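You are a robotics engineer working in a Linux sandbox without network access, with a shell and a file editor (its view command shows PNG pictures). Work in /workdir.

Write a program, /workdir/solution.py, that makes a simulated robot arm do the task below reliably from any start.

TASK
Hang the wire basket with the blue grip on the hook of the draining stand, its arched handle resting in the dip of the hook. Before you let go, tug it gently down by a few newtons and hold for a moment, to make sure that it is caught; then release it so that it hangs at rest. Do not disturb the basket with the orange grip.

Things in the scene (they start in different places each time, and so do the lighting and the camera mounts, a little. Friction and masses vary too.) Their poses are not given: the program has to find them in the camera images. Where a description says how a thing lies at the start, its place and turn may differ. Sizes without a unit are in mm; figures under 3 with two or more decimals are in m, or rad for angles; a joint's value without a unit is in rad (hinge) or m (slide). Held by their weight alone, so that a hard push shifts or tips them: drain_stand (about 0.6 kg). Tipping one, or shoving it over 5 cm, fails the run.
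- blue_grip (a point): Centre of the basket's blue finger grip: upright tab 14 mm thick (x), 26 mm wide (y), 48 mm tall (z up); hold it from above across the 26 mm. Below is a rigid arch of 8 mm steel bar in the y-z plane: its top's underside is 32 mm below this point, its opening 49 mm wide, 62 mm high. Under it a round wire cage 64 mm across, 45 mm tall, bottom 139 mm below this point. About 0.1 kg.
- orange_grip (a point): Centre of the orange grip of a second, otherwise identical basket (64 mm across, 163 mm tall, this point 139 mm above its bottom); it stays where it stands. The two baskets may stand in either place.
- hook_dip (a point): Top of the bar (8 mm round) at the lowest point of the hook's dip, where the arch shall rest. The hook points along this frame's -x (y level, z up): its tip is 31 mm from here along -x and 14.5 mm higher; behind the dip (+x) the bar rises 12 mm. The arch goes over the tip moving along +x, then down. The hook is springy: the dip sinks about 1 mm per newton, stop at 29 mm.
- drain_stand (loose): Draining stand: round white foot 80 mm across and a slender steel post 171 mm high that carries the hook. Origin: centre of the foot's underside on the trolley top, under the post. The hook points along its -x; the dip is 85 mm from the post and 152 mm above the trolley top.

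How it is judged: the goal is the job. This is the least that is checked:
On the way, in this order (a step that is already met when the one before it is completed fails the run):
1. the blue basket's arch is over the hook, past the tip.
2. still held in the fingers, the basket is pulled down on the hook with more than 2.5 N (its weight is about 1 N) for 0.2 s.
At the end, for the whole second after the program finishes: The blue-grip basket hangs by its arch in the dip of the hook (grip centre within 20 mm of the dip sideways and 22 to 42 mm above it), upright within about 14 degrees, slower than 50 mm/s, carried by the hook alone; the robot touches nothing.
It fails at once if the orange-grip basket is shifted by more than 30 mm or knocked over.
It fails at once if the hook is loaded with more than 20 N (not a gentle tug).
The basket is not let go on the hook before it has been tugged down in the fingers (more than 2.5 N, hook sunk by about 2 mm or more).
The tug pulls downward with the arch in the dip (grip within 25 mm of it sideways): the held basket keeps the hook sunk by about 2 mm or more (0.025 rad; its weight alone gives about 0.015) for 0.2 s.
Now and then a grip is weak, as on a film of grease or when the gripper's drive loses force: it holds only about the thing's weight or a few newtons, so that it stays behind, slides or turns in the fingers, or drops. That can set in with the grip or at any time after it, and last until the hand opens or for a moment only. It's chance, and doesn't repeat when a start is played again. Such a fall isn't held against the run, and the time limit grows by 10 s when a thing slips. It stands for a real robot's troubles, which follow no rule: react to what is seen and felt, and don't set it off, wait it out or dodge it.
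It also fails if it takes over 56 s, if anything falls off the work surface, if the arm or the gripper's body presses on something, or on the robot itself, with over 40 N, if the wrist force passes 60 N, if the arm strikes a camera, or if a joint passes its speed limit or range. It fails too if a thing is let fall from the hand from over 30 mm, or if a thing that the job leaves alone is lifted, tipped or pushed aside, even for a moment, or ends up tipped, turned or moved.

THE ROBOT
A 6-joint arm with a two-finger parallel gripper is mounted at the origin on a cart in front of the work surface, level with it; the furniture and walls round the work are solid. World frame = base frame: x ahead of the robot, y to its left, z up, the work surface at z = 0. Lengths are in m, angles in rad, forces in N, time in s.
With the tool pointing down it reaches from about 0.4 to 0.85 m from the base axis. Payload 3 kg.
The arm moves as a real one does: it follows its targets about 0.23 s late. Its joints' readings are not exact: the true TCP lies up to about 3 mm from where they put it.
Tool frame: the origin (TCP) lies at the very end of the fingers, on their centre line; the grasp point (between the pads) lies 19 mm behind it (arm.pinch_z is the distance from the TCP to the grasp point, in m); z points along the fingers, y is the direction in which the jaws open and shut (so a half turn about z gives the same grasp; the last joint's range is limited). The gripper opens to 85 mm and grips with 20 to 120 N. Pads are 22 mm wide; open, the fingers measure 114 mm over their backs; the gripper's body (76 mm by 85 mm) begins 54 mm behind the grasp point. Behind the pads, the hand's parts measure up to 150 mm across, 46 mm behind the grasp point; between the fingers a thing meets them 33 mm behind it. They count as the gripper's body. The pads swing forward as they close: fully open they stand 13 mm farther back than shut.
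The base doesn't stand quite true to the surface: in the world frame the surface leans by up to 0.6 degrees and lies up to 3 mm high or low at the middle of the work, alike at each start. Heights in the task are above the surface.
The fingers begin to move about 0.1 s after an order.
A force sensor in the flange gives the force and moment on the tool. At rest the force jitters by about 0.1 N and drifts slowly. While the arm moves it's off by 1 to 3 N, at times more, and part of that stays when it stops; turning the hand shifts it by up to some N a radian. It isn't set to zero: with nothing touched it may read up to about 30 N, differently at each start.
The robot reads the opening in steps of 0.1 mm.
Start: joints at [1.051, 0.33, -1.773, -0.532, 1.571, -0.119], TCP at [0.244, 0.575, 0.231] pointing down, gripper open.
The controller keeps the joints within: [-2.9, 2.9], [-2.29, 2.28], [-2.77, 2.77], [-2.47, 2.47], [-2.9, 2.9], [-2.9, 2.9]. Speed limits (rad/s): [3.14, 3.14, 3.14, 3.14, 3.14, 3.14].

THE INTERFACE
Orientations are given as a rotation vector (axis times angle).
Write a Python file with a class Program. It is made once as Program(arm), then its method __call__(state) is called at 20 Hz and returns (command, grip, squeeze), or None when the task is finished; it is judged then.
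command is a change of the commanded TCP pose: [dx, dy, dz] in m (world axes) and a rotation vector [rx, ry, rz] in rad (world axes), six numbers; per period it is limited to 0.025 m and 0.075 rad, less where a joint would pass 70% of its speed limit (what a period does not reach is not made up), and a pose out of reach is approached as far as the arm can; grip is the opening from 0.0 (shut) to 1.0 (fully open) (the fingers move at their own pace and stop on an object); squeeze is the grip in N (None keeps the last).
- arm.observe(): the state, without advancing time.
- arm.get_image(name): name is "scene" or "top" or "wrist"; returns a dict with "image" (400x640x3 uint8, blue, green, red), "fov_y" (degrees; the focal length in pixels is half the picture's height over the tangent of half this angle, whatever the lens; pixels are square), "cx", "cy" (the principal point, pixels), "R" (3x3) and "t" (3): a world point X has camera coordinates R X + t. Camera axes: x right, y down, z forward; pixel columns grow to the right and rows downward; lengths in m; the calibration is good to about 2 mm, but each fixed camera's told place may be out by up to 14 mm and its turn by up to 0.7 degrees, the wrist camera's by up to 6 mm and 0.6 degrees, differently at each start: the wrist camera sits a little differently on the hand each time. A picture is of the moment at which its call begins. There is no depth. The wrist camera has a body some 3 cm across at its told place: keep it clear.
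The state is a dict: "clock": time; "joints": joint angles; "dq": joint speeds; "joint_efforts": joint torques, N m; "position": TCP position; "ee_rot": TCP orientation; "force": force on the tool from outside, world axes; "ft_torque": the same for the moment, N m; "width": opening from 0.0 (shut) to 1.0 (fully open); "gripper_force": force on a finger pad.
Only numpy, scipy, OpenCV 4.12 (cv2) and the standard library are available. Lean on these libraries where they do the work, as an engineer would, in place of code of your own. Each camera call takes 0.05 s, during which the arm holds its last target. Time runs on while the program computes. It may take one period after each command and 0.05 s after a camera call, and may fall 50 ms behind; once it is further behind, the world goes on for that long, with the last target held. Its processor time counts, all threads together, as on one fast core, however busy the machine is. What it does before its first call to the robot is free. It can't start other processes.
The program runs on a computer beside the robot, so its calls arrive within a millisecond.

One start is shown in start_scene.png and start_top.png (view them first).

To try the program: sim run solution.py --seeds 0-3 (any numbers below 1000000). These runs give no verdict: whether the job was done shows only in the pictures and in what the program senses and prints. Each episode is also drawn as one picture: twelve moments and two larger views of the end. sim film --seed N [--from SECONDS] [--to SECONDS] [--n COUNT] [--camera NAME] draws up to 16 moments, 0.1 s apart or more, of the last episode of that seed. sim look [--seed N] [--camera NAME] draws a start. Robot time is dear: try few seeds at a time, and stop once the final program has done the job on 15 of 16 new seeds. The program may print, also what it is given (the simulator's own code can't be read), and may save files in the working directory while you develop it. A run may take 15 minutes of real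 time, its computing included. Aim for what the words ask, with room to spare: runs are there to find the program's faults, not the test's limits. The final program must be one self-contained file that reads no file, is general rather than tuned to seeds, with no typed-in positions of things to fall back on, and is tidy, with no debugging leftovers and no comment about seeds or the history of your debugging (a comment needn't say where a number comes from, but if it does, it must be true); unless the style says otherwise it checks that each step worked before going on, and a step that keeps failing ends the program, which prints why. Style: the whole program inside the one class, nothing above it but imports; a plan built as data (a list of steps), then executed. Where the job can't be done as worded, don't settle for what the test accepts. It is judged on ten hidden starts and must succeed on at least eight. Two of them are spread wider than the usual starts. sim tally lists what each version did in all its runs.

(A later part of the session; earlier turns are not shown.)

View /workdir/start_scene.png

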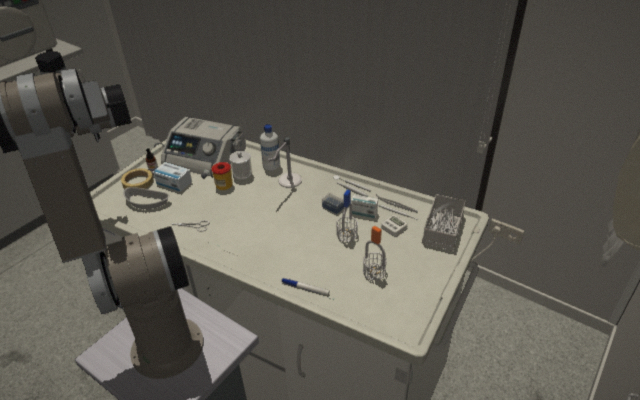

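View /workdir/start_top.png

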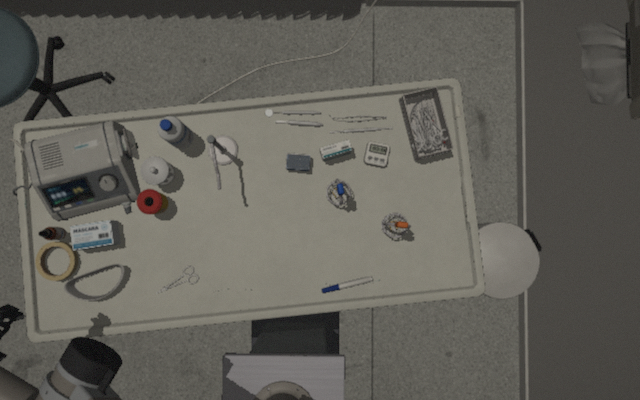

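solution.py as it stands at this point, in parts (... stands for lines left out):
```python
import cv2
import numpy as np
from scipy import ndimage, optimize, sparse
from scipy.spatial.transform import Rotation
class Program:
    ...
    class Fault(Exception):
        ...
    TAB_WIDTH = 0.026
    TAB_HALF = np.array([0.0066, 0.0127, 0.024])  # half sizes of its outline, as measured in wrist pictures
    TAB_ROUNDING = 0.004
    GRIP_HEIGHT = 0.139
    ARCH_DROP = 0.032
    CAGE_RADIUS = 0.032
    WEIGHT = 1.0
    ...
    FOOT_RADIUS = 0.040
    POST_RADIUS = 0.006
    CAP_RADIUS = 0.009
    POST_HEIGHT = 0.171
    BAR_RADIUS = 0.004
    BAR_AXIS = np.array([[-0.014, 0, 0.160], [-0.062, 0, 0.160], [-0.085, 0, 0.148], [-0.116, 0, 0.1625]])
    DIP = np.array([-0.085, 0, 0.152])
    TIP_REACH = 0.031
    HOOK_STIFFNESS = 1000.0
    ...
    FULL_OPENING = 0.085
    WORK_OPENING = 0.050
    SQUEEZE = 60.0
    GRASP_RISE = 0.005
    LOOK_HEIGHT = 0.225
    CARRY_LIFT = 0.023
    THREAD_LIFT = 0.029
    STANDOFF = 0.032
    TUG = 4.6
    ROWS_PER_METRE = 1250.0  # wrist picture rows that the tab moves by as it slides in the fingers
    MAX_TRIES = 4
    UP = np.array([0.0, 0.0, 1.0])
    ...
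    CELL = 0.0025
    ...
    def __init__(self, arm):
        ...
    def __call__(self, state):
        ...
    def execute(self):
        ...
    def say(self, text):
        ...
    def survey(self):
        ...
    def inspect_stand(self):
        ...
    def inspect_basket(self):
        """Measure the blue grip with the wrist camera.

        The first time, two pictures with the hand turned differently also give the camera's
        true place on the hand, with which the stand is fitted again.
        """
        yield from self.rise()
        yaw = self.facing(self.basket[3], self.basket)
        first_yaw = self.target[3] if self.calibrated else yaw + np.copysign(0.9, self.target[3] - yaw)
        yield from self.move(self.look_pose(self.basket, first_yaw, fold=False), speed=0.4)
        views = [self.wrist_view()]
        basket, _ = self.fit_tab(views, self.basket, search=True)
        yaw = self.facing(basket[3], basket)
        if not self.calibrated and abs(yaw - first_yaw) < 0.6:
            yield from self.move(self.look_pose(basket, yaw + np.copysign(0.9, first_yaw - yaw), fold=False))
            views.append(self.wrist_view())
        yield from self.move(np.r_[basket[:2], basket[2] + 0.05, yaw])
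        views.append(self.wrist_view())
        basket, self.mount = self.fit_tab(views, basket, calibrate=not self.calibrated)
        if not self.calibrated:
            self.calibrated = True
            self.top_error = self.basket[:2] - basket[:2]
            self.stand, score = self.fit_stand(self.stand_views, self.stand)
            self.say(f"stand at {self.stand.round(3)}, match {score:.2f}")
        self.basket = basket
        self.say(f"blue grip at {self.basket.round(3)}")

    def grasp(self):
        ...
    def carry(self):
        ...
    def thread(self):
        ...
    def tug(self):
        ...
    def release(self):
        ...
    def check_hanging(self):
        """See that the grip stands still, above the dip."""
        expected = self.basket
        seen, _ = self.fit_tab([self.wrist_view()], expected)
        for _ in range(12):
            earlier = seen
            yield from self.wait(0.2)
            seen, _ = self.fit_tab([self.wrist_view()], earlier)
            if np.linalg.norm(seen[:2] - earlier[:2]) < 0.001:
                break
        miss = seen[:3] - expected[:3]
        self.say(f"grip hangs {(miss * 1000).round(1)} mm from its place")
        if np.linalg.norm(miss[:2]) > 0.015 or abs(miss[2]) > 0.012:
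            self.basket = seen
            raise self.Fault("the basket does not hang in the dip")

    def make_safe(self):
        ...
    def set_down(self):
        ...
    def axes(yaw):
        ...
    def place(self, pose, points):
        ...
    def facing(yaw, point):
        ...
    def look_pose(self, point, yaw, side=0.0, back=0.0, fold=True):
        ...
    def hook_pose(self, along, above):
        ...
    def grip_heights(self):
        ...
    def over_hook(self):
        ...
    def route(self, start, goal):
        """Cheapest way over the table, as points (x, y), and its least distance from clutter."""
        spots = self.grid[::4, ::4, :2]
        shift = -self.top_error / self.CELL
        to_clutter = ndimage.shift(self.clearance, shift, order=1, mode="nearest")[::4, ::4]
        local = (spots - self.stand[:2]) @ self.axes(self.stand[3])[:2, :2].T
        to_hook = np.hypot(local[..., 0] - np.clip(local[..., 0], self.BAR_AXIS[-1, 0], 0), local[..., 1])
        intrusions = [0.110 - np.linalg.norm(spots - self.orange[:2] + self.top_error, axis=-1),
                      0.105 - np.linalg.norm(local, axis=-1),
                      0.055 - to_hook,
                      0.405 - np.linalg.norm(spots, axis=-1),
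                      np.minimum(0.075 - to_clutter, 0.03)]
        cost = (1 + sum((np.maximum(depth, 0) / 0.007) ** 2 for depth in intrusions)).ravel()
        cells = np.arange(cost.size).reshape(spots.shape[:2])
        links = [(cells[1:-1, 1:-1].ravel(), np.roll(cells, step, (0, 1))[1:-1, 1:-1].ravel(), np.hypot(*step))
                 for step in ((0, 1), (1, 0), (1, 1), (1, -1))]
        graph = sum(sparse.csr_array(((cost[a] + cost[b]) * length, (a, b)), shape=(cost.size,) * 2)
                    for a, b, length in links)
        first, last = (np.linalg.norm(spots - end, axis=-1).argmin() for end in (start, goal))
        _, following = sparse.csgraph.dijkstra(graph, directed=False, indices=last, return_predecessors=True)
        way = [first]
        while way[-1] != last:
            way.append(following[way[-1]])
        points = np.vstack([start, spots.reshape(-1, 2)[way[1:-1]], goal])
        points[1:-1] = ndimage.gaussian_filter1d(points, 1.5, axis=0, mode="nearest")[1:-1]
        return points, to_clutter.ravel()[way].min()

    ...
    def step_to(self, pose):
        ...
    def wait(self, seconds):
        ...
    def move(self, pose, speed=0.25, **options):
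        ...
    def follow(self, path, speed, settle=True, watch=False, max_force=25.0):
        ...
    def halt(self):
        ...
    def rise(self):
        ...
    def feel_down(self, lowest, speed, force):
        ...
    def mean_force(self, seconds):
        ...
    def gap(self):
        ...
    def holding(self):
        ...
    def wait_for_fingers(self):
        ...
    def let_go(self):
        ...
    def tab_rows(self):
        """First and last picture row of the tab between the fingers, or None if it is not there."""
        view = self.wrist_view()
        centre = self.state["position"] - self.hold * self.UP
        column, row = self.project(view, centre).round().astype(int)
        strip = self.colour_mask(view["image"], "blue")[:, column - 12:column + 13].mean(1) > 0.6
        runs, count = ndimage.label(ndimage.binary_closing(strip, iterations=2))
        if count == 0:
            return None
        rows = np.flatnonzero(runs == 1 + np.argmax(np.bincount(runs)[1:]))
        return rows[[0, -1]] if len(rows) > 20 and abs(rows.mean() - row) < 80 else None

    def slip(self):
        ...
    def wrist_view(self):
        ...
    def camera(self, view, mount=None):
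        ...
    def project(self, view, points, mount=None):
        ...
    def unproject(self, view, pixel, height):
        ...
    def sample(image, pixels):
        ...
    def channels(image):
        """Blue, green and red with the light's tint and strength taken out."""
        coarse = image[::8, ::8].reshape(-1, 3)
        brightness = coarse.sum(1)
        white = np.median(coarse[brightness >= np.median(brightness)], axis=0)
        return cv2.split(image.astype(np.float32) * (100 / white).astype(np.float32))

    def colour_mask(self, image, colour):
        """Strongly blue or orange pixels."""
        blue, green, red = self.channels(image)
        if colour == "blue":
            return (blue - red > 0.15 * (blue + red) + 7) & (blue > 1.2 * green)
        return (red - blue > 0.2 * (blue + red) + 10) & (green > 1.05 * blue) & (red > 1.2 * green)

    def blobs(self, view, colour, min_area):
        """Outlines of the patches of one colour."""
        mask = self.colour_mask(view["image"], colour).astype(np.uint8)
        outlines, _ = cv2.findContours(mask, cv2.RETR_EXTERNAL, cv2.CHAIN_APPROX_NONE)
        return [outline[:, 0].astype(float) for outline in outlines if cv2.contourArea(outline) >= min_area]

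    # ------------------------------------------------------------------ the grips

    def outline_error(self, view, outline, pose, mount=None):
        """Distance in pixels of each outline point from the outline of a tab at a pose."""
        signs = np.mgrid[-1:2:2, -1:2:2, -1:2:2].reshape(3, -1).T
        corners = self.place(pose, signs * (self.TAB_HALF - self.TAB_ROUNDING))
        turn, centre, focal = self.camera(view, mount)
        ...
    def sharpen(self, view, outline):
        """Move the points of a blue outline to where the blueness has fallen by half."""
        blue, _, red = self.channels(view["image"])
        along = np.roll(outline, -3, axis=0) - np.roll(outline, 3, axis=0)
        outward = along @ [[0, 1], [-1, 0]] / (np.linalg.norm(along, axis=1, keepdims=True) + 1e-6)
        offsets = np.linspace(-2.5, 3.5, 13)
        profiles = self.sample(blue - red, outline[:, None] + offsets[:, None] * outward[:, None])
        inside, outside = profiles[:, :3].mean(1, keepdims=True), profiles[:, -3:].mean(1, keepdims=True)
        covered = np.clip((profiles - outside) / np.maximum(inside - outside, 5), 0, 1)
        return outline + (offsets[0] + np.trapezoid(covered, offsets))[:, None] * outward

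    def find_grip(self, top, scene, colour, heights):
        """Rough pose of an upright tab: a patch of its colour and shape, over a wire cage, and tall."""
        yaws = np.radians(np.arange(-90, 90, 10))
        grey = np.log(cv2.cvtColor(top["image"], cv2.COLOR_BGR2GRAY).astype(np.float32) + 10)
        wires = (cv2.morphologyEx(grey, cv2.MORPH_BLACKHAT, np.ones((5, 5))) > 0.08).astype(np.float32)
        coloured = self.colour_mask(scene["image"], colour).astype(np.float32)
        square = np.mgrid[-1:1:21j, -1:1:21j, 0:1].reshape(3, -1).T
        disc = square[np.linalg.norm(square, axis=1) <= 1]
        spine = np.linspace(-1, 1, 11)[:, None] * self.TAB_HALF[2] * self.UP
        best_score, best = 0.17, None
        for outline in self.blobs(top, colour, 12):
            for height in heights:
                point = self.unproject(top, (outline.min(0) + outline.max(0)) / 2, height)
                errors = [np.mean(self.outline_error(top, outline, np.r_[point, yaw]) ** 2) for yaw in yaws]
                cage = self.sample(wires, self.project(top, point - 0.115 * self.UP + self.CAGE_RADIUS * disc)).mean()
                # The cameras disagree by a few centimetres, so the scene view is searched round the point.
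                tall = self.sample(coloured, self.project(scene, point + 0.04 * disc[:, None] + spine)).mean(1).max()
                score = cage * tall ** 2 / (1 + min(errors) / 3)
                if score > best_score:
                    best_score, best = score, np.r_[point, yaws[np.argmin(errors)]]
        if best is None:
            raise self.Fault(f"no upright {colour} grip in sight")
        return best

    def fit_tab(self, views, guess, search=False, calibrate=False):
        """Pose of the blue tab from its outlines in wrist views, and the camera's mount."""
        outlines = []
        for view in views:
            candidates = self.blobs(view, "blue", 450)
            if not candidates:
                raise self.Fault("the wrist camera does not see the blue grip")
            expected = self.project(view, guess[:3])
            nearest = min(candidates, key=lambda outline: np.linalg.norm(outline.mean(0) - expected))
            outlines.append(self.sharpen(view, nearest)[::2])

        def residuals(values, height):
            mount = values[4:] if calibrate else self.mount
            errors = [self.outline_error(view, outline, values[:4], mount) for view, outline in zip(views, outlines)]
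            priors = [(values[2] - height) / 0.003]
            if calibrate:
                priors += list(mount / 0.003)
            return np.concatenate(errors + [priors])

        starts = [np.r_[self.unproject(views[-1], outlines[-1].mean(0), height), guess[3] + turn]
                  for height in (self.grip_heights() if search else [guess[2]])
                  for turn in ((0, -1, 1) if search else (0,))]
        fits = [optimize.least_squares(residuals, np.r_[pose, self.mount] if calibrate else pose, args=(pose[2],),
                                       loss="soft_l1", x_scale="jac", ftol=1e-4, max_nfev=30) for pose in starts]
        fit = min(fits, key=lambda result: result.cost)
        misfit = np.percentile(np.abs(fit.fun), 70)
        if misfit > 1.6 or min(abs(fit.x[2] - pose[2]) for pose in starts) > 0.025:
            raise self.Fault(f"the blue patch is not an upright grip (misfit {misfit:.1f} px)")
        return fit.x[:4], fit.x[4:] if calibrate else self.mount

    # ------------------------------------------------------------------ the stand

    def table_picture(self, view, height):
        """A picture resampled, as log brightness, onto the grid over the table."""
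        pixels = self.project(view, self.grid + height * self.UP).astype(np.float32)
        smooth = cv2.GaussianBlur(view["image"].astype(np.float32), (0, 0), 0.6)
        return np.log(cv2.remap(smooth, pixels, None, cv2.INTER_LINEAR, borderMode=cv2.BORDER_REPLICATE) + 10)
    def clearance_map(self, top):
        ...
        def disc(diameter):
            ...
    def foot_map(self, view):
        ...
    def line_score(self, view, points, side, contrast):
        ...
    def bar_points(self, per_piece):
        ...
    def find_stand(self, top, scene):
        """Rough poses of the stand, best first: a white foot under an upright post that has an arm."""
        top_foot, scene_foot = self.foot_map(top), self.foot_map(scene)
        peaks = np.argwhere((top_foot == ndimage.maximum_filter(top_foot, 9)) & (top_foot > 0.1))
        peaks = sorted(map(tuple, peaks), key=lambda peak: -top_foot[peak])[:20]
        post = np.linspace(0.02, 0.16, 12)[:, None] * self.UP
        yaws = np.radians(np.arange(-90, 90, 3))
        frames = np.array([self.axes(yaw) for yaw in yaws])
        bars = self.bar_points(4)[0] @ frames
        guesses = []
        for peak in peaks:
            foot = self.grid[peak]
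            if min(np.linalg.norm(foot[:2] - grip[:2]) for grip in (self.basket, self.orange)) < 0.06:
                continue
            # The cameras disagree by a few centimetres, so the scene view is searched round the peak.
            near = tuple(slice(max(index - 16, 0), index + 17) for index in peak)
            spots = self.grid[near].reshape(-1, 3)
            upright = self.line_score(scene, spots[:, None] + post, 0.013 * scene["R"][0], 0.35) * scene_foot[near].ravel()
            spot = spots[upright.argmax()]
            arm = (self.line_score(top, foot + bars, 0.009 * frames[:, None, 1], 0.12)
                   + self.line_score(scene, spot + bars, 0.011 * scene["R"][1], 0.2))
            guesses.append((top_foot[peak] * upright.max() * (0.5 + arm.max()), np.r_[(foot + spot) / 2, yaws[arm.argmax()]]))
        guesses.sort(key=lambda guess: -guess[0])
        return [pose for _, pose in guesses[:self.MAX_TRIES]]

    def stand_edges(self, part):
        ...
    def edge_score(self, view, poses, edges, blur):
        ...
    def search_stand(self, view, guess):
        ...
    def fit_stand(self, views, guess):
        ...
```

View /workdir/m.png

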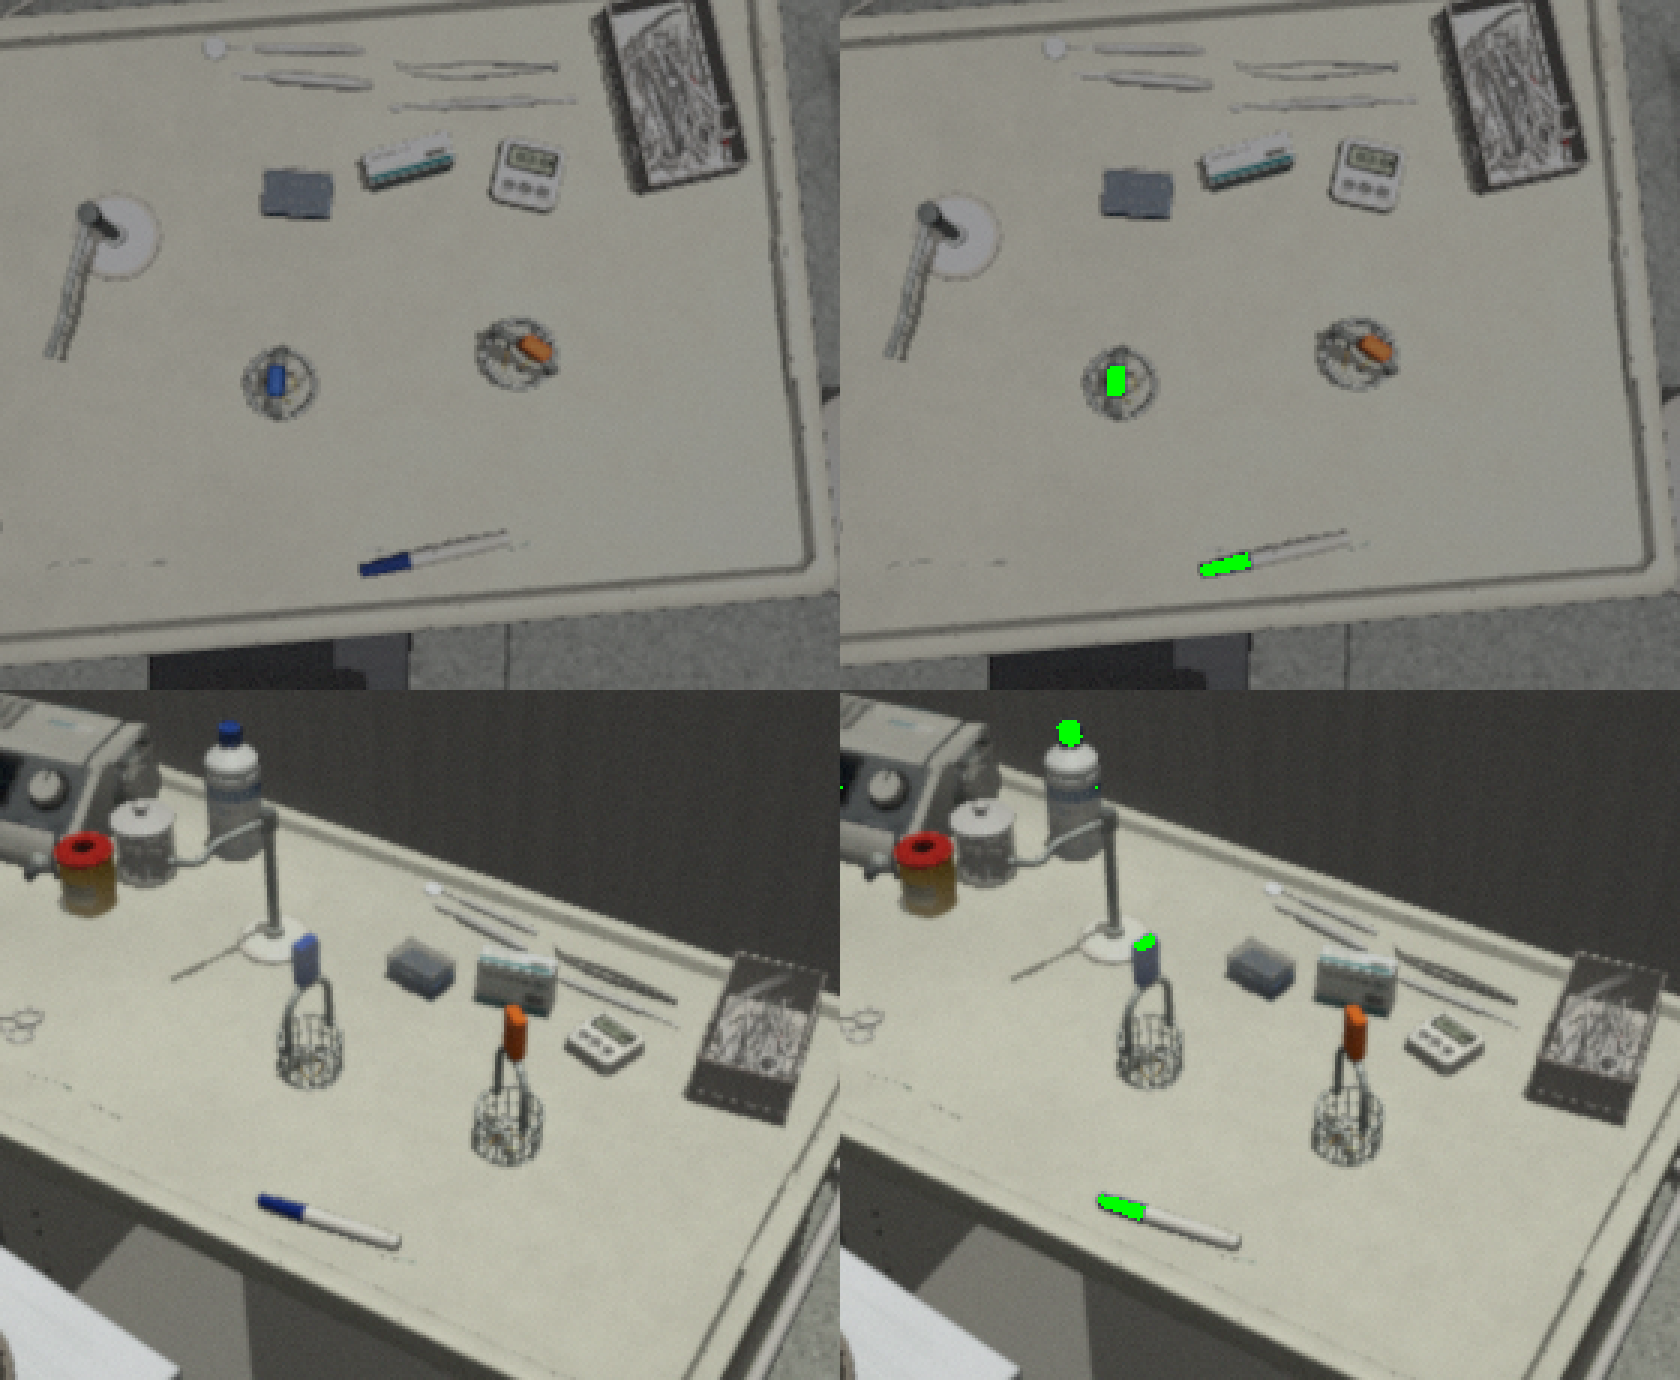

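```bash
cd /workdir; cat > ed.py <<'E'
s=open('solution.py').read()
def rep(a,b):
    global s
    assert s.count(a)==1,a
    s=s.replace(a,b)
def between(a,b,t):
    global s
    i=s.index(a);j=s.index(b,i);s=s[:i]+t+s[j:]
between('    def colour_mask(','    # ------------------------------------------------------------------ the grips','''    def colour_masks(self, image, colour):
        """Pixels that are strongly blue or orange, and those that are at least faintly so, as under glare."""
        blue, green, red = self.channels(image)
        if colour == "blue":
            excess, hue = blue - red, blue - green > 0.4 * (blue - red)
        else:
            excess, hue = red - blue, (green - blue > 0.08 * (red - blue)) & (red - green > 0.35 * (red - blue))
        return hue & (excess > 0.16 * (blue + red) + 8), hue & (excess > 0.02 * (blue + red) + 9)

    def blobs(self, view, colour, min_area):
        """Outlines of the patches of one colour, at both strengths."""
        outlines = [outline for mask in self.colour_masks(view["image"], colour)
                    for outline in cv2.findContours(mask.astype(np.uint8), cv2.RETR_EXTERNAL, cv2.CHAIN_APPROX_NONE)[0]]
        return [outline[:, 0].astype(float) for outline in outlines if cv2.contourArea(outline) >= min_area]

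''')
rep('self.colour_mask(scene["image"], colour).astype','self.colour_masks(scene["image"], colour)[1].astype')
rep('''        yaws = np.radians(np.arange(-90, 90, 10))
        grey''','''        grey''')
rep('''                point = self.unproject(top, (outline.min(0) + outline.max(0)) / 2, height)
                errors = [np.mean(self.outline_error(top, outline, np.r_[point, yaw]) ** 2) for yaw in yaws]
''','''                error, pose = self.rough_tab(top, outline, height)
                point = pose[:3]
''')
rep('(1 + min(errors) / 3)','(1 + error ** 2 / 3)')
rep('score, np.r_[point, yaws[np.argmin(errors)]]','score, pose')
rep('''    def find_grip(''','''    def rough_tab(self, view, outline, height):
        """Misfit in pixels and pose of the tab at a height that best explains an outline."""
        point = self.unproject(view, (outline.min(0) + outline.max(0)) / 2, height)
        poses = [np.r_[point, yaw] for yaw in np.radians(np.arange(-90, 90, 10))]
        errors = [np.sqrt(np.mean(self.outline_error(view, outline[::1 + len(outline) // 50], pose) ** 2))
                  for pose in poses]
        return min(errors), poses[np.argmin(errors)]

    def find_grip(''')
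between('    def fit_tab(','    # ------------------------------------------------------------------ the stand','''    def fit_tab(self, views, guess, heights, calibrate=False):
        """Pose of the blue tab from its outlines in wrist views, and the camera's mount."""
        outlines = []
        for view in views:
            matches = []
            for outline in self.blobs(view, "blue", 450):
                for height in heights:
                    error, pose = self.rough_tab(view, outline, height)
                    distance = np.linalg.norm(pose[:2] - guess[:2])
                    if distance < 0.09:
                        matches.append((error + distance / 0.02, outline, pose))
            if not matches:
                raise self.Fault("the wrist camera does not see the blue grip")
            _, outline, start = min(matches, key=lambda match: match[0])
            outlines.append(self.sharpen(view, outline)[::2])

        def residuals(values):
            mount = values[4:] if calibrate else self.mount
            errors = [self.outline_error(view, outline, values[:4], mount) for view, outline in zip(views, outlines)]
            return np.concatenate(errors + [[(values[2] - start[2]) / 0.003], mount / 0.003 if calibrate else []])

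        fit = optimize.least_squares(residuals, np.r_[start, self.mount] if calibrate else start,
                                     loss="soft_l1", x_scale="jac", ftol=1e-4, max_nfev=30)
        misfit = np.percentile(np.abs(fit.fun), 70)
        if misfit > 1.6 or abs(fit.x[2] - start[2]) > 0.025:
            raise self.Fault(f"the blue patch is not an upright grip (misfit {misfit:.1f} px)")
        return fit.x[:4], fit.x[4:] if calibrate else self.mount

''')
rep('self.fit_tab(views, self.basket, search=True)','self.fit_tab(views, self.basket, self.grip_heights())')
rep('self.fit_tab(views, basket, calibrate=not self.calibrated)','self.fit_tab(views, basket, [height], calibrate=not self.calibrated)')
rep('''        yaw = self.facing(basket[3], basket)
        if not''','''        height = min(self.grip_heights(), key=lambda level: abs(level - basket[2]))
        yaw = self.facing(basket[3], basket)
        if not''')
rep('np.r_[basket[:2], basket[2] + 0.05, yaw]','np.r_[basket[:2], height + 0.05, yaw]')
between('        seen, _ = self.fit_tab([self.wrist_view()], expected)','        miss =','''        seen = None
        for _ in range(15):
            earlier = seen
            yield from self.wait(0.2)
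            seen, _ = self.fit_tab([self.wrist_view()], expected, [expected[2]])
            if earlier is not None and np.linalg.norm(seen[:2] - earlier[:2]) < 0.001:
                break
''')
between('        strip = self.colour_mask(','    def slip(','''        blue, _, red = self.channels(view["image"])
        blueness = (blue - red)[:, column - 12:column + 13].mean(1)
        level = np.percentile(blueness[row - 20:row + 20], 60)
        runs, count = ndimage.label(blueness > np.clip(0.4 * level, 9, 20))
        if count == 0:
            return None
        rows = np.flatnonzero(runs == 1 + np.argmax(np.bincount(runs)[1:]))
        return rows[[0, -1]] if len(rows) > 20 and abs(rows.mean() - row) < 80 else None

''')
rep('to_clutter.ravel()[way].min()','to_clutter.ravel()[way[:max(len(way) - 5, 1)]].min()')
rep('and its least distance from clutter."""','and its least distance from clutter short of the hook."""')
open('solution.py','w').write(s)
E
python3 ed.py; mkdir -p lk; for s in $(seq 100 147); do for c in top scene; do f=$(sim look --seed $s --camera $c | awk '{print $2}'); mv $f lk/${s}_$c.png; done; done; ls lk | wc -l
cat > c11.py <<'E'
import numpy as np,cv2,pickle,glob,types,re
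src=open('solution.py').read()
src=src.replace('                if score > best_score:','                SC.append((round(score,2),point[:2].round(2)))\n                if score > best_score:').replace('        guesses.sort(key=lambda guess: -guess[0])','        guesses.sort(key=lambda guess: -guess[0]);SC[:]=guesses')
SC=[];exec(src)
np.set_printoptions(precision=3,suppress=True,linewidth=150)
fs=sorted(glob.glob('d/start*'));ref=pickle.load(open(fs[1],'rb'));sift=cv2.SIFT_create(contrastThreshold=.01)
def cal(im,c):
    m=np.zeros((400,640),'u1');P=Program(types.SimpleNamespace(pinch_z=.0187))
    cv2.fillPoly(m,[P.project(c,np.array([[.22,.55,0],[.78,.55,0],[.9,-.4,0],[.3,-.5,0]])).astype('i4')],255)
    k1,d1=sift.detectAndCompute(c['image'],m);k2,d2=sift.detectAndCompute(im,None)
    mm=[a for a,b in cv2.BFMatcher().knnMatch(d1,d2,2) if a.distance<.8*b.distance]
    H,_=cv2.findHomography(np.float32([k2[a.trainIdx].pt for a in mm]),np.float32([k1[a.queryIdx].pt for a in mm]),cv2.RANSAC,2)
    # keep the picture, refit the camera to the table plane
    G=np.mgrid[.3:.8:5j,-.4:.4:5j,0:1].reshape(3,-1).T;u=cv2.perspectiveTransform(P.project(c,G)[None],np.linalg.inv(H))[0]
    f=P.camera(c)[2];_,r,t=cv2.solvePnP(G.copy(),u,np.array([[f,0,c['cx']],[0,f,c['cy']],[0,0,1]]),None,cv2.Rodrigues(c['R'])[0],c['t'].reshape(3,1).copy(),True)
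    return dict(c,image=im,R=cv2.Rodrigues(r)[0],t=t.ravel())
D=[(f[-9:-4],pickle.load(open(f,'rb'))) for f in fs]+[(s,{n:cal(cv2.imread(f'lk/{s}_{n}.png'),ref[n]) for n in('top','scene')}) for s in range(100,148)]
o=[]
for name,d in D:
    P=Program(types.SimpleNamespace(pinch_z=.0187));t=''
    try:
        r=[]
        for col in('blue','orange'):
            SC.clear();g=P.find_grip(d['top'],d['scene'],col,[.139]);r.append(g)
            t+=f" {col} {g[:2]} {max(s for s,p in SC):.2f}/{max([s for s,p in SC if np.linalg.norm(p-g[:2])>.03],default=0):.2f}"
        P.basket,P.orange=r;P.stand=P.find_stand(d['top'],d['scene'])[0]
        t+=f" stand {P.stand[[0,1,3]]} {SC[0][0]:.2f}/{max(s for s,p in SC if np.linalg.norm(p[:2]-P.stand[:2])>.04):.2f}"
        P.clearance=P.clearance_map(d['top']);P.top_error=np.zeros(2);pts,room=P.route(P.basket[:2],P.hook_pose(-.063,0)[:2])
        t+=f" room {room:.3f} or {np.linalg.norm(pts-P.orange[:2],axis=1).min():.3f} r {np.linalg.norm(pts,axis=1).min():.3f}"
        im=d['top']['image'].copy()
        cv2.polylines(im,[P.project(d['top'],np.c_[pts,0*pts[:,0]]).astype('i4')],False,(0,255,0) if room>.05 else (0,255,255),1)
        cv2.polylines(im,[P.project(d['top'],P.place(P.stand,np.r_[[[0,0,0]],P.BAR_AXIS])).astype('i4')],False,(0,0,255),1)
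        im=im[100:310,170:470].copy();cv2.putText(im,str(name),(3,200),0,.5,(255,255,255));o.append(im)
    except Program.Fault as e:t+=str(e)+str(SC)
    print(name,t)
o=o[13:];o+=[0*o[0]]*(-len(o)%6)
cv2.imwrite('m.png',np.vstack([np.hstack(o[i:i+6]) for i in range(0,len(o),6)]))
E
python3 c11.py
```

View /workdir/m.png

```text
96
45.55  blue [ 0.42  -0.037] 0.57/0.15 orange [ 0.471 -0.206] 0.56/0.00 stand [0.674 0.196 0.   ] 0.36/0.04 room 0.121 or 0.176 r 0.422
46.64  blue [ 0.563 -0.277] 0.51/0.12 orange [ 0.542 -0.099] 0.50/0.01 stand [0.68  0.094 0.209] 0.33/0.12 room 0.092 or 0.112 r 0.437
44.36  blue [ 0.417 -0.247] 0.51/0.13 orange [ 0.476 -0.329] 0.59/0.01 stand [ 0.576  0.083 -0.052] 0.31/0.14 room 0.073 or 0.101 r 0.407
45.42  blue [ 0.417 -0.343] 0.52/0.13 orange [ 0.557 -0.077] 0.56/0.00 stand [ 0.584  0.066 -0.052] 0.31/0.09 room 0.077 or 0.137 r 0.420
46.33  blue [ 0.56  -0.238] 0.48/0.13 orange [ 0.503 -0.11 ] 0.44/0.02 stand [0.691 0.105 0.   ] 0.27/0.10 room 0.070 or 0.108 r 0.404
46.94  blue [ 0.438 -0.118] 0.58/0.13 orange [ 0.56  -0.307] 0.49/0.02 stand [0.591 0.171 0.   ] 0.40/0.06 room 0.085 or 0.225 r 0.420
58.62  blue [ 0.399 -0.385] 0.37/0.12 orange [ 0.522 -0.106] 0.46/0.03 stand [ 0.615  0.134 -0.262] 0.32/0.11 room 0.056 or 0.112 r 0.419
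61.84  blue [ 0.608 -0.156] 0.62/0.13 orange [ 0.531 -0.267] 0.55/0.02 stand [ 0.656  0.114 -0.105] 0.34/0.13 room 0.064 or 0.132 r 0.470
61.88  blue [ 0.429 -0.247] 0.48/0.13 orange [ 0.547 -0.128] 0.52/0.06 stand [ 0.591  0.084 -0.157] 0.25/0.08 room 0.105 or 0.127 r 0.420
62.94  blue [ 0.494 -0.027] 0.48/0.13 orange [ 0.591 -0.266] 0.56/0.02 stand [ 0.721  0.099 -0.314] 0.17/0.11 room 0.097 or 0.259 r 0.495
69.44  blue [ 0.459 -0.251] 0.53/0.14 orange [ 0.491 -0.112] 0.55/0.01 stand [0.667 0.144 0.105] 0.42/0.10 room 0.078 or 0.103 r 0.400
71.18  blue [ 0.498 -0.292] 0.55/0.16 orange [ 0.465 -0.106] 0.50/0.00 stand [0.665 0.125 0.157] 0.30/0.05 room 0.033 or 0.090 r 0.501
68.74  blue [ 0.485 -0.012] 0.60/0.13 orange [ 0.516 -0.223] 0.59/0.00 stand [ 0.846 -0.427 -1.309] 0.11/0.11 room 0.000 or 0.107 r 0.414
100  blue [ 0.543 -0.172] 0.43/0.09 orange [ 0.518 -0.078] 0.49/0.02 stand [0.623 0.161 0.157] 0.18/0.05 room 0.082 or 0.097 r 0.414
101  blue [ 0.468 -0.119] 0.54/0.14 orange [ 0.515 -0.326] 0.54/0.00 stand [0.606 0.184 0.   ] 0.49/0.13 room 0.107 or 0.212 r 0.440
102  blue [ 0.582 -0.37 ] 0.51/0.17 orange [ 0.571 -0.072] 0.42/0.00 stand [0.653 0.104 0.209] 0.15/0.05 room 0.062 or 0.111 r 0.463
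103  blue [ 0.483 -0.242] 0.59/0.14 orange [ 0.52  -0.326] 0.54/0.03 stand [ 0.699  0.07  -0.052] 0.20/0.12 room 0.107 or 0.092 r 0.530
104  blue [ 0.484 -0.209] 0.52/0.12 orange [ 0.475 -0.095] 0.54/0.02 stand [0.586 0.216 0.262] 0.20/0.05 room 0.065 or 0.099 r 0.448
105  blue [ 0.51  -0.262] 0.56/0.14 orange [ 0.489 -0.116] 0.53/0.01 stand [ 0.579  0.206 -0.157] 0.22/0.15 room 0.066 or 0.103 r 0.399
106  blue [ 0.606 -0.155] 0.54/0.11 orange [ 0.514 -0.31 ] 0.52/0.01 stand [0.508 0.54  1.361] 0.04/0.02 room 0.023 or 0.180 r 0.411
107  blue [ 0.47  -0.339] 0.50/0.15 orange [ 0.504 -0.159] 0.46/0.01 stand [ 0.644  0.14  -0.262] 0.25/0.11 room 0.060 or 0.094 r 0.422
108  blue [ 0.505 -0.352] 0.50/0.17 orange [ 0.476 -0.143] 0.52/0.05 stand [ 0.686  0.098 -0.209] 0.17/0.10 room 0.068 or 0.109 r 0.520
109  blue [ 0.554 -0.119] 0.57/0.15 orange [ 0.526 -0.25 ] 0.51/0.00 stand [0.609 0.15  0.157] 0.23/0.11 room 0.107 or 0.134 r 0.441
110  blue [ 0.542 -0.033] 0.57/0.17 orange [ 0.543 -0.304] 0.61/0.00 stand [0.554 0.225 1.204] 0.28/0.05 room 0.052 or 0.271 r 0.505
111 no upright blue grip in sight[(np.float64(0.0), array([ 0.36, -0.09])), (np.float64(0.06), array([0.45, 0.47])), (np.float64(0.0), array([ 0.44, -0.25])), (np.float64(0.0), array([0.58, 0.51])), (np.float64(0.0), array([0.72, 0.28])), (np.float64(0.0), array([ 0.36, -0.09])), (np.float64(0.0), array([ 0.44, -0.25])), (np.float64(0.0), array([0.45, 0.44])), (np.float64(0.0), array([0.49, 0.42])), (np.float64(0.0), array([0.54, 0.48])), (np.float64(0.0), array([0.57, 0.51])), (np.float64(0.0), array([ 0.63, -0.02])), (np.float64(0.0), array([0.72, 0.28]))]
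112  blue [ 0.539 -0.365] 0.57/0.14 orange [ 0.437 -0.11 ] 0.47/0.00 stand [0.619 0.16  0.262] 0.28/0.10 room 0.084 or 0.112 r 0.472
113  blue [ 0.549 -0.248] 0.52/0.11 orange [ 0.507 -0.039] 0.55/0.02 stand [ 0.586  0.146 -0.105] 0.29/0.11 room 0.099 or 0.107 r 0.401
114  blue [ 0.6   -0.201] 0.53/0.14 orange [ 0.524 -0.348] 0.52/0.02 stand [0.611 0.106 0.   ] 0.26/0.12 room 0.058 or 0.166 r 0.440
115  blue [ 0.5   -0.044] 0.46/0.14 orange [ 0.532 -0.315] 0.48/0.00 stand [ 0.547  0.204 -0.052] 0.22/0.12 room 0.111 or 0.273 r 0.409
116  blue [ 0.588 -0.236] 0.42/0.12 orange [ 0.486 -0.077] 0.50/0.00 stand [0.578 0.191 0.367] 0.26/0.12 room 0.058 or 0.096 r 0.395
117  blue [ 0.586 -0.363] 0.57/0.26 orange [ 0.481 -0.097] 0.52/0.00 stand [ 0.655  0.079 -0.314] 0.08/0.05 room 0.000 or 0.103 r 0.494
118  blue [ 0.517 -0.114] 0.59/0.13 orange [ 0.522 -0.256] 0.52/0.01 stand [0.644 0.106 0.105] 0.34/0.11 room 0.088 or 0.142 r 0.480
119  blue [ 0.463 -0.356] 0.57/0.10 orange [ 0.501 -0.104] 0.48/0.00 stand [ 0.641  0.133 -0.157] 0.35/0.10 room 0.075 or 0.107 r 0.404
120  blue [ 0.516 -0.397] 0.56/0.10 orange [ 0.535 -0.117] 0.48/0.04 stand [ 0.844 -0.435 -1.361] 0.13/0.12 room 0.003 or 0.208 r 0.651
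121  blue [ 0.575 -0.37 ] 0.51/0.11 orange [ 0.546 -0.086] 0.43/0.00 stand [0.519 0.228 0.314] 0.24/0.04 room 0.044 or 0.116 r 0.417
122  blue [ 0.475 -0.294] 0.52/0.12 orange [ 0.524 -0.074] 0.37/0.03 stand [0.601 0.121 0.052] 0.32/0.11 room 0.095 or 0.114 r 0.415
123  blue [ 0.6   -0.155] 0.44/0.11 orange [ 0.544 -0.324] 0.41/0.00 stand [0.708 0.084 0.785] 0.34/0.13 room 0.047 or 0.178 r 0.533
124  blue [ 0.569 -0.034] 0.57/0.14 orange [ 0.529 -0.294] 0.57/0.03 stand [0.549 0.231 0.209] 0.20/0.05 room 0.065 or 0.263 r 0.423
125  blue [ 0.486 -0.415] 0.47/0.09 orange [ 0.438 -0.095] 0.52/0.00 stand [ 0.701  0.098 -0.157] 0.18/0.11 room 0.051 or 0.112 r 0.530
126  blue [ 0.517 -0.305] 0.49/0.13 orange [ 0.502 -0.155] 0.48/0.00 stand [ 0.64   0.165 -0.209] 0.16/0.10 room 0.079 or 0.110 r 0.412
127  blue [ 0.495 -0.334] 0.46/0.16 orange [ 0.523 -0.13 ] 0.50/0.00 stand [0.721 0.094 0.314] 0.10/0.05 room 0.094 or 0.108 r 0.426
128  blue [ 0.588 -0.214] 0.54/0.13 orange [ 0.515 -0.307] 0.48/0.00 stand [0.559 0.21  0.157] 0.15/0.15 room 0.061 or 0.119 r 0.409
129  blue [ 0.605 -0.127] 0.57/0.13 orange [ 0.531 -0.327] 0.60/0.00 stand [ 0.7    0.086 -0.157] 0.25/0.05 room 0.059 or 0.212 r 0.530
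130  blue [ 0.531 -0.152] 0.50/0.13 orange [ 0.513 -0.336] 0.48/0.00 stand [0.545 0.049 0.052] 0.37/0.12 room 0.099 or 0.185 r 0.399
131  blue [ 0.489 -0.344] 0.43/0.19 orange [ 0.446 -0.072] 0.55/0.00 stand [0.706 0.122 0.105] 0.15/0.05 room 0.075 or 0.104 r 0.531
132  blue [ 0.605 -0.175] 0.55/0.26 orange [ 0.453 -0.299] 0.50/0.02 stand [ 0.633  0.204 -0.209] 0.27/0.05 room 0.013 or 0.184 r 0.531
133  blue [ 0.591 -0.197] 0.50/0.18 orange [ 0.521 -0.123] 0.47/0.01 stand [ 0.623  0.141 -0.209] 0.27/0.03 room 0.065 or 0.101 r 0.429
134  blue [ 0.439 -0.106] 0.59/0.22 orange [ 0.55  -0.319] 0.56/0.00 stand [ 0.696  0.1   -0.262] 0.23/0.10 room 0.092 or 0.240 r 0.451
135  blue [ 0.567 -0.314] 0.54/0.12 orange [ 0.504 -0.086] 0.48/0.00 stand [ 0.609  0.181 -0.314] 0.29/0.04 room 0.055 or 0.101 r 0.405
136  blue [ 0.528 -0.382] 0.61/0.14 orange [ 0.521 -0.091] 0.45/0.02 stand [ 0.598  0.203 -0.262] 0.23/0.12 room 0.070 or 0.107 r 0.416
137  blue [ 0.583 -0.365] 0.53/0.15 orange [ 0.531 -0.148] 0.45/0.03 stand [0.66  0.204 0.105] 0.16/0.06 room 0.058 or 0.108 r 0.438
138  blue [ 0.466 -0.198] 0.46/0.13 orange [ 0.579 -0.07 ] 0.41/0.01 stand [ 0.574  0.143 -0.157] 0.34/0.12 room 0.080 or 0.169 r 0.409
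139  blue [ 0.538 -0.173] 0.53/0.12 orange [ 0.506 -0.283] 0.51/0.01 stand [ 0.639  0.213 -0.262] 0.23/0.11 room 0.070 or 0.114 r 0.490
140  blue [ 0.417 -0.365] 0.51/0.11 orange [ 0.542 -0.126] 0.40/0.00 stand [ 0.591  0.179 -0.209] 0.33/0.04 room 0.008 or 0.122 r 0.417
141  blue [ 0.456 -0.182] 0.56/0.12 orange [ 0.51  -0.284] 0.55/0.01 stand [ 0.645  0.151 -1.309] 0.24/0.06 room 0.009 or 0.115 r 0.487
142  blue [ 0.563 -0.02 ] 0.47/0.13 orange [ 0.493 -0.306] 0.49/0.00 stand [ 0.555  0.233 -0.157] 0.27/0.10 room 0.034 or 0.295 r 0.448
143  blue [ 0.54  -0.272] 0.49/0.14 orange [ 0.55  -0.101] 0.49/0.05 stand [ 0.589  0.149 -0.105] 0.29/0.12 room 0.111 or 0.127 r 0.420
144  blue [ 0.573 -0.232] 0.53/0.11 orange [ 0.548 -0.328] 0.54/0.10 stand [ 0.538  0.051 -0.262] 0.22/0.13 room 0.079 or 0.099 r 0.397
145  blue [ 0.547 -0.385] 0.53/0.15 orange [ 0.51  -0.071] 0.50/0.00 stand [ 0.615  0.156 -0.105] 0.35/0.11 room 0.049 or 0.110 r 0.405
146  blue [ 0.564 -0.281] 0.55/0.10 orange [ 0.506 -0.096] 0.54/0.00 stand [ 0.849 -0.429 -1.309] 0.13/0.12 room 0.000 or 0.194 r 0.630
147  blue [ 0.441 -0.031] 0.59/0.14 orange [ 0.58  -0.315] 0.56/0.00 stand [ 0.641  0.141 -0.314] 0.41/0.09 room 0.117 or 0.316 r 0.442
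```

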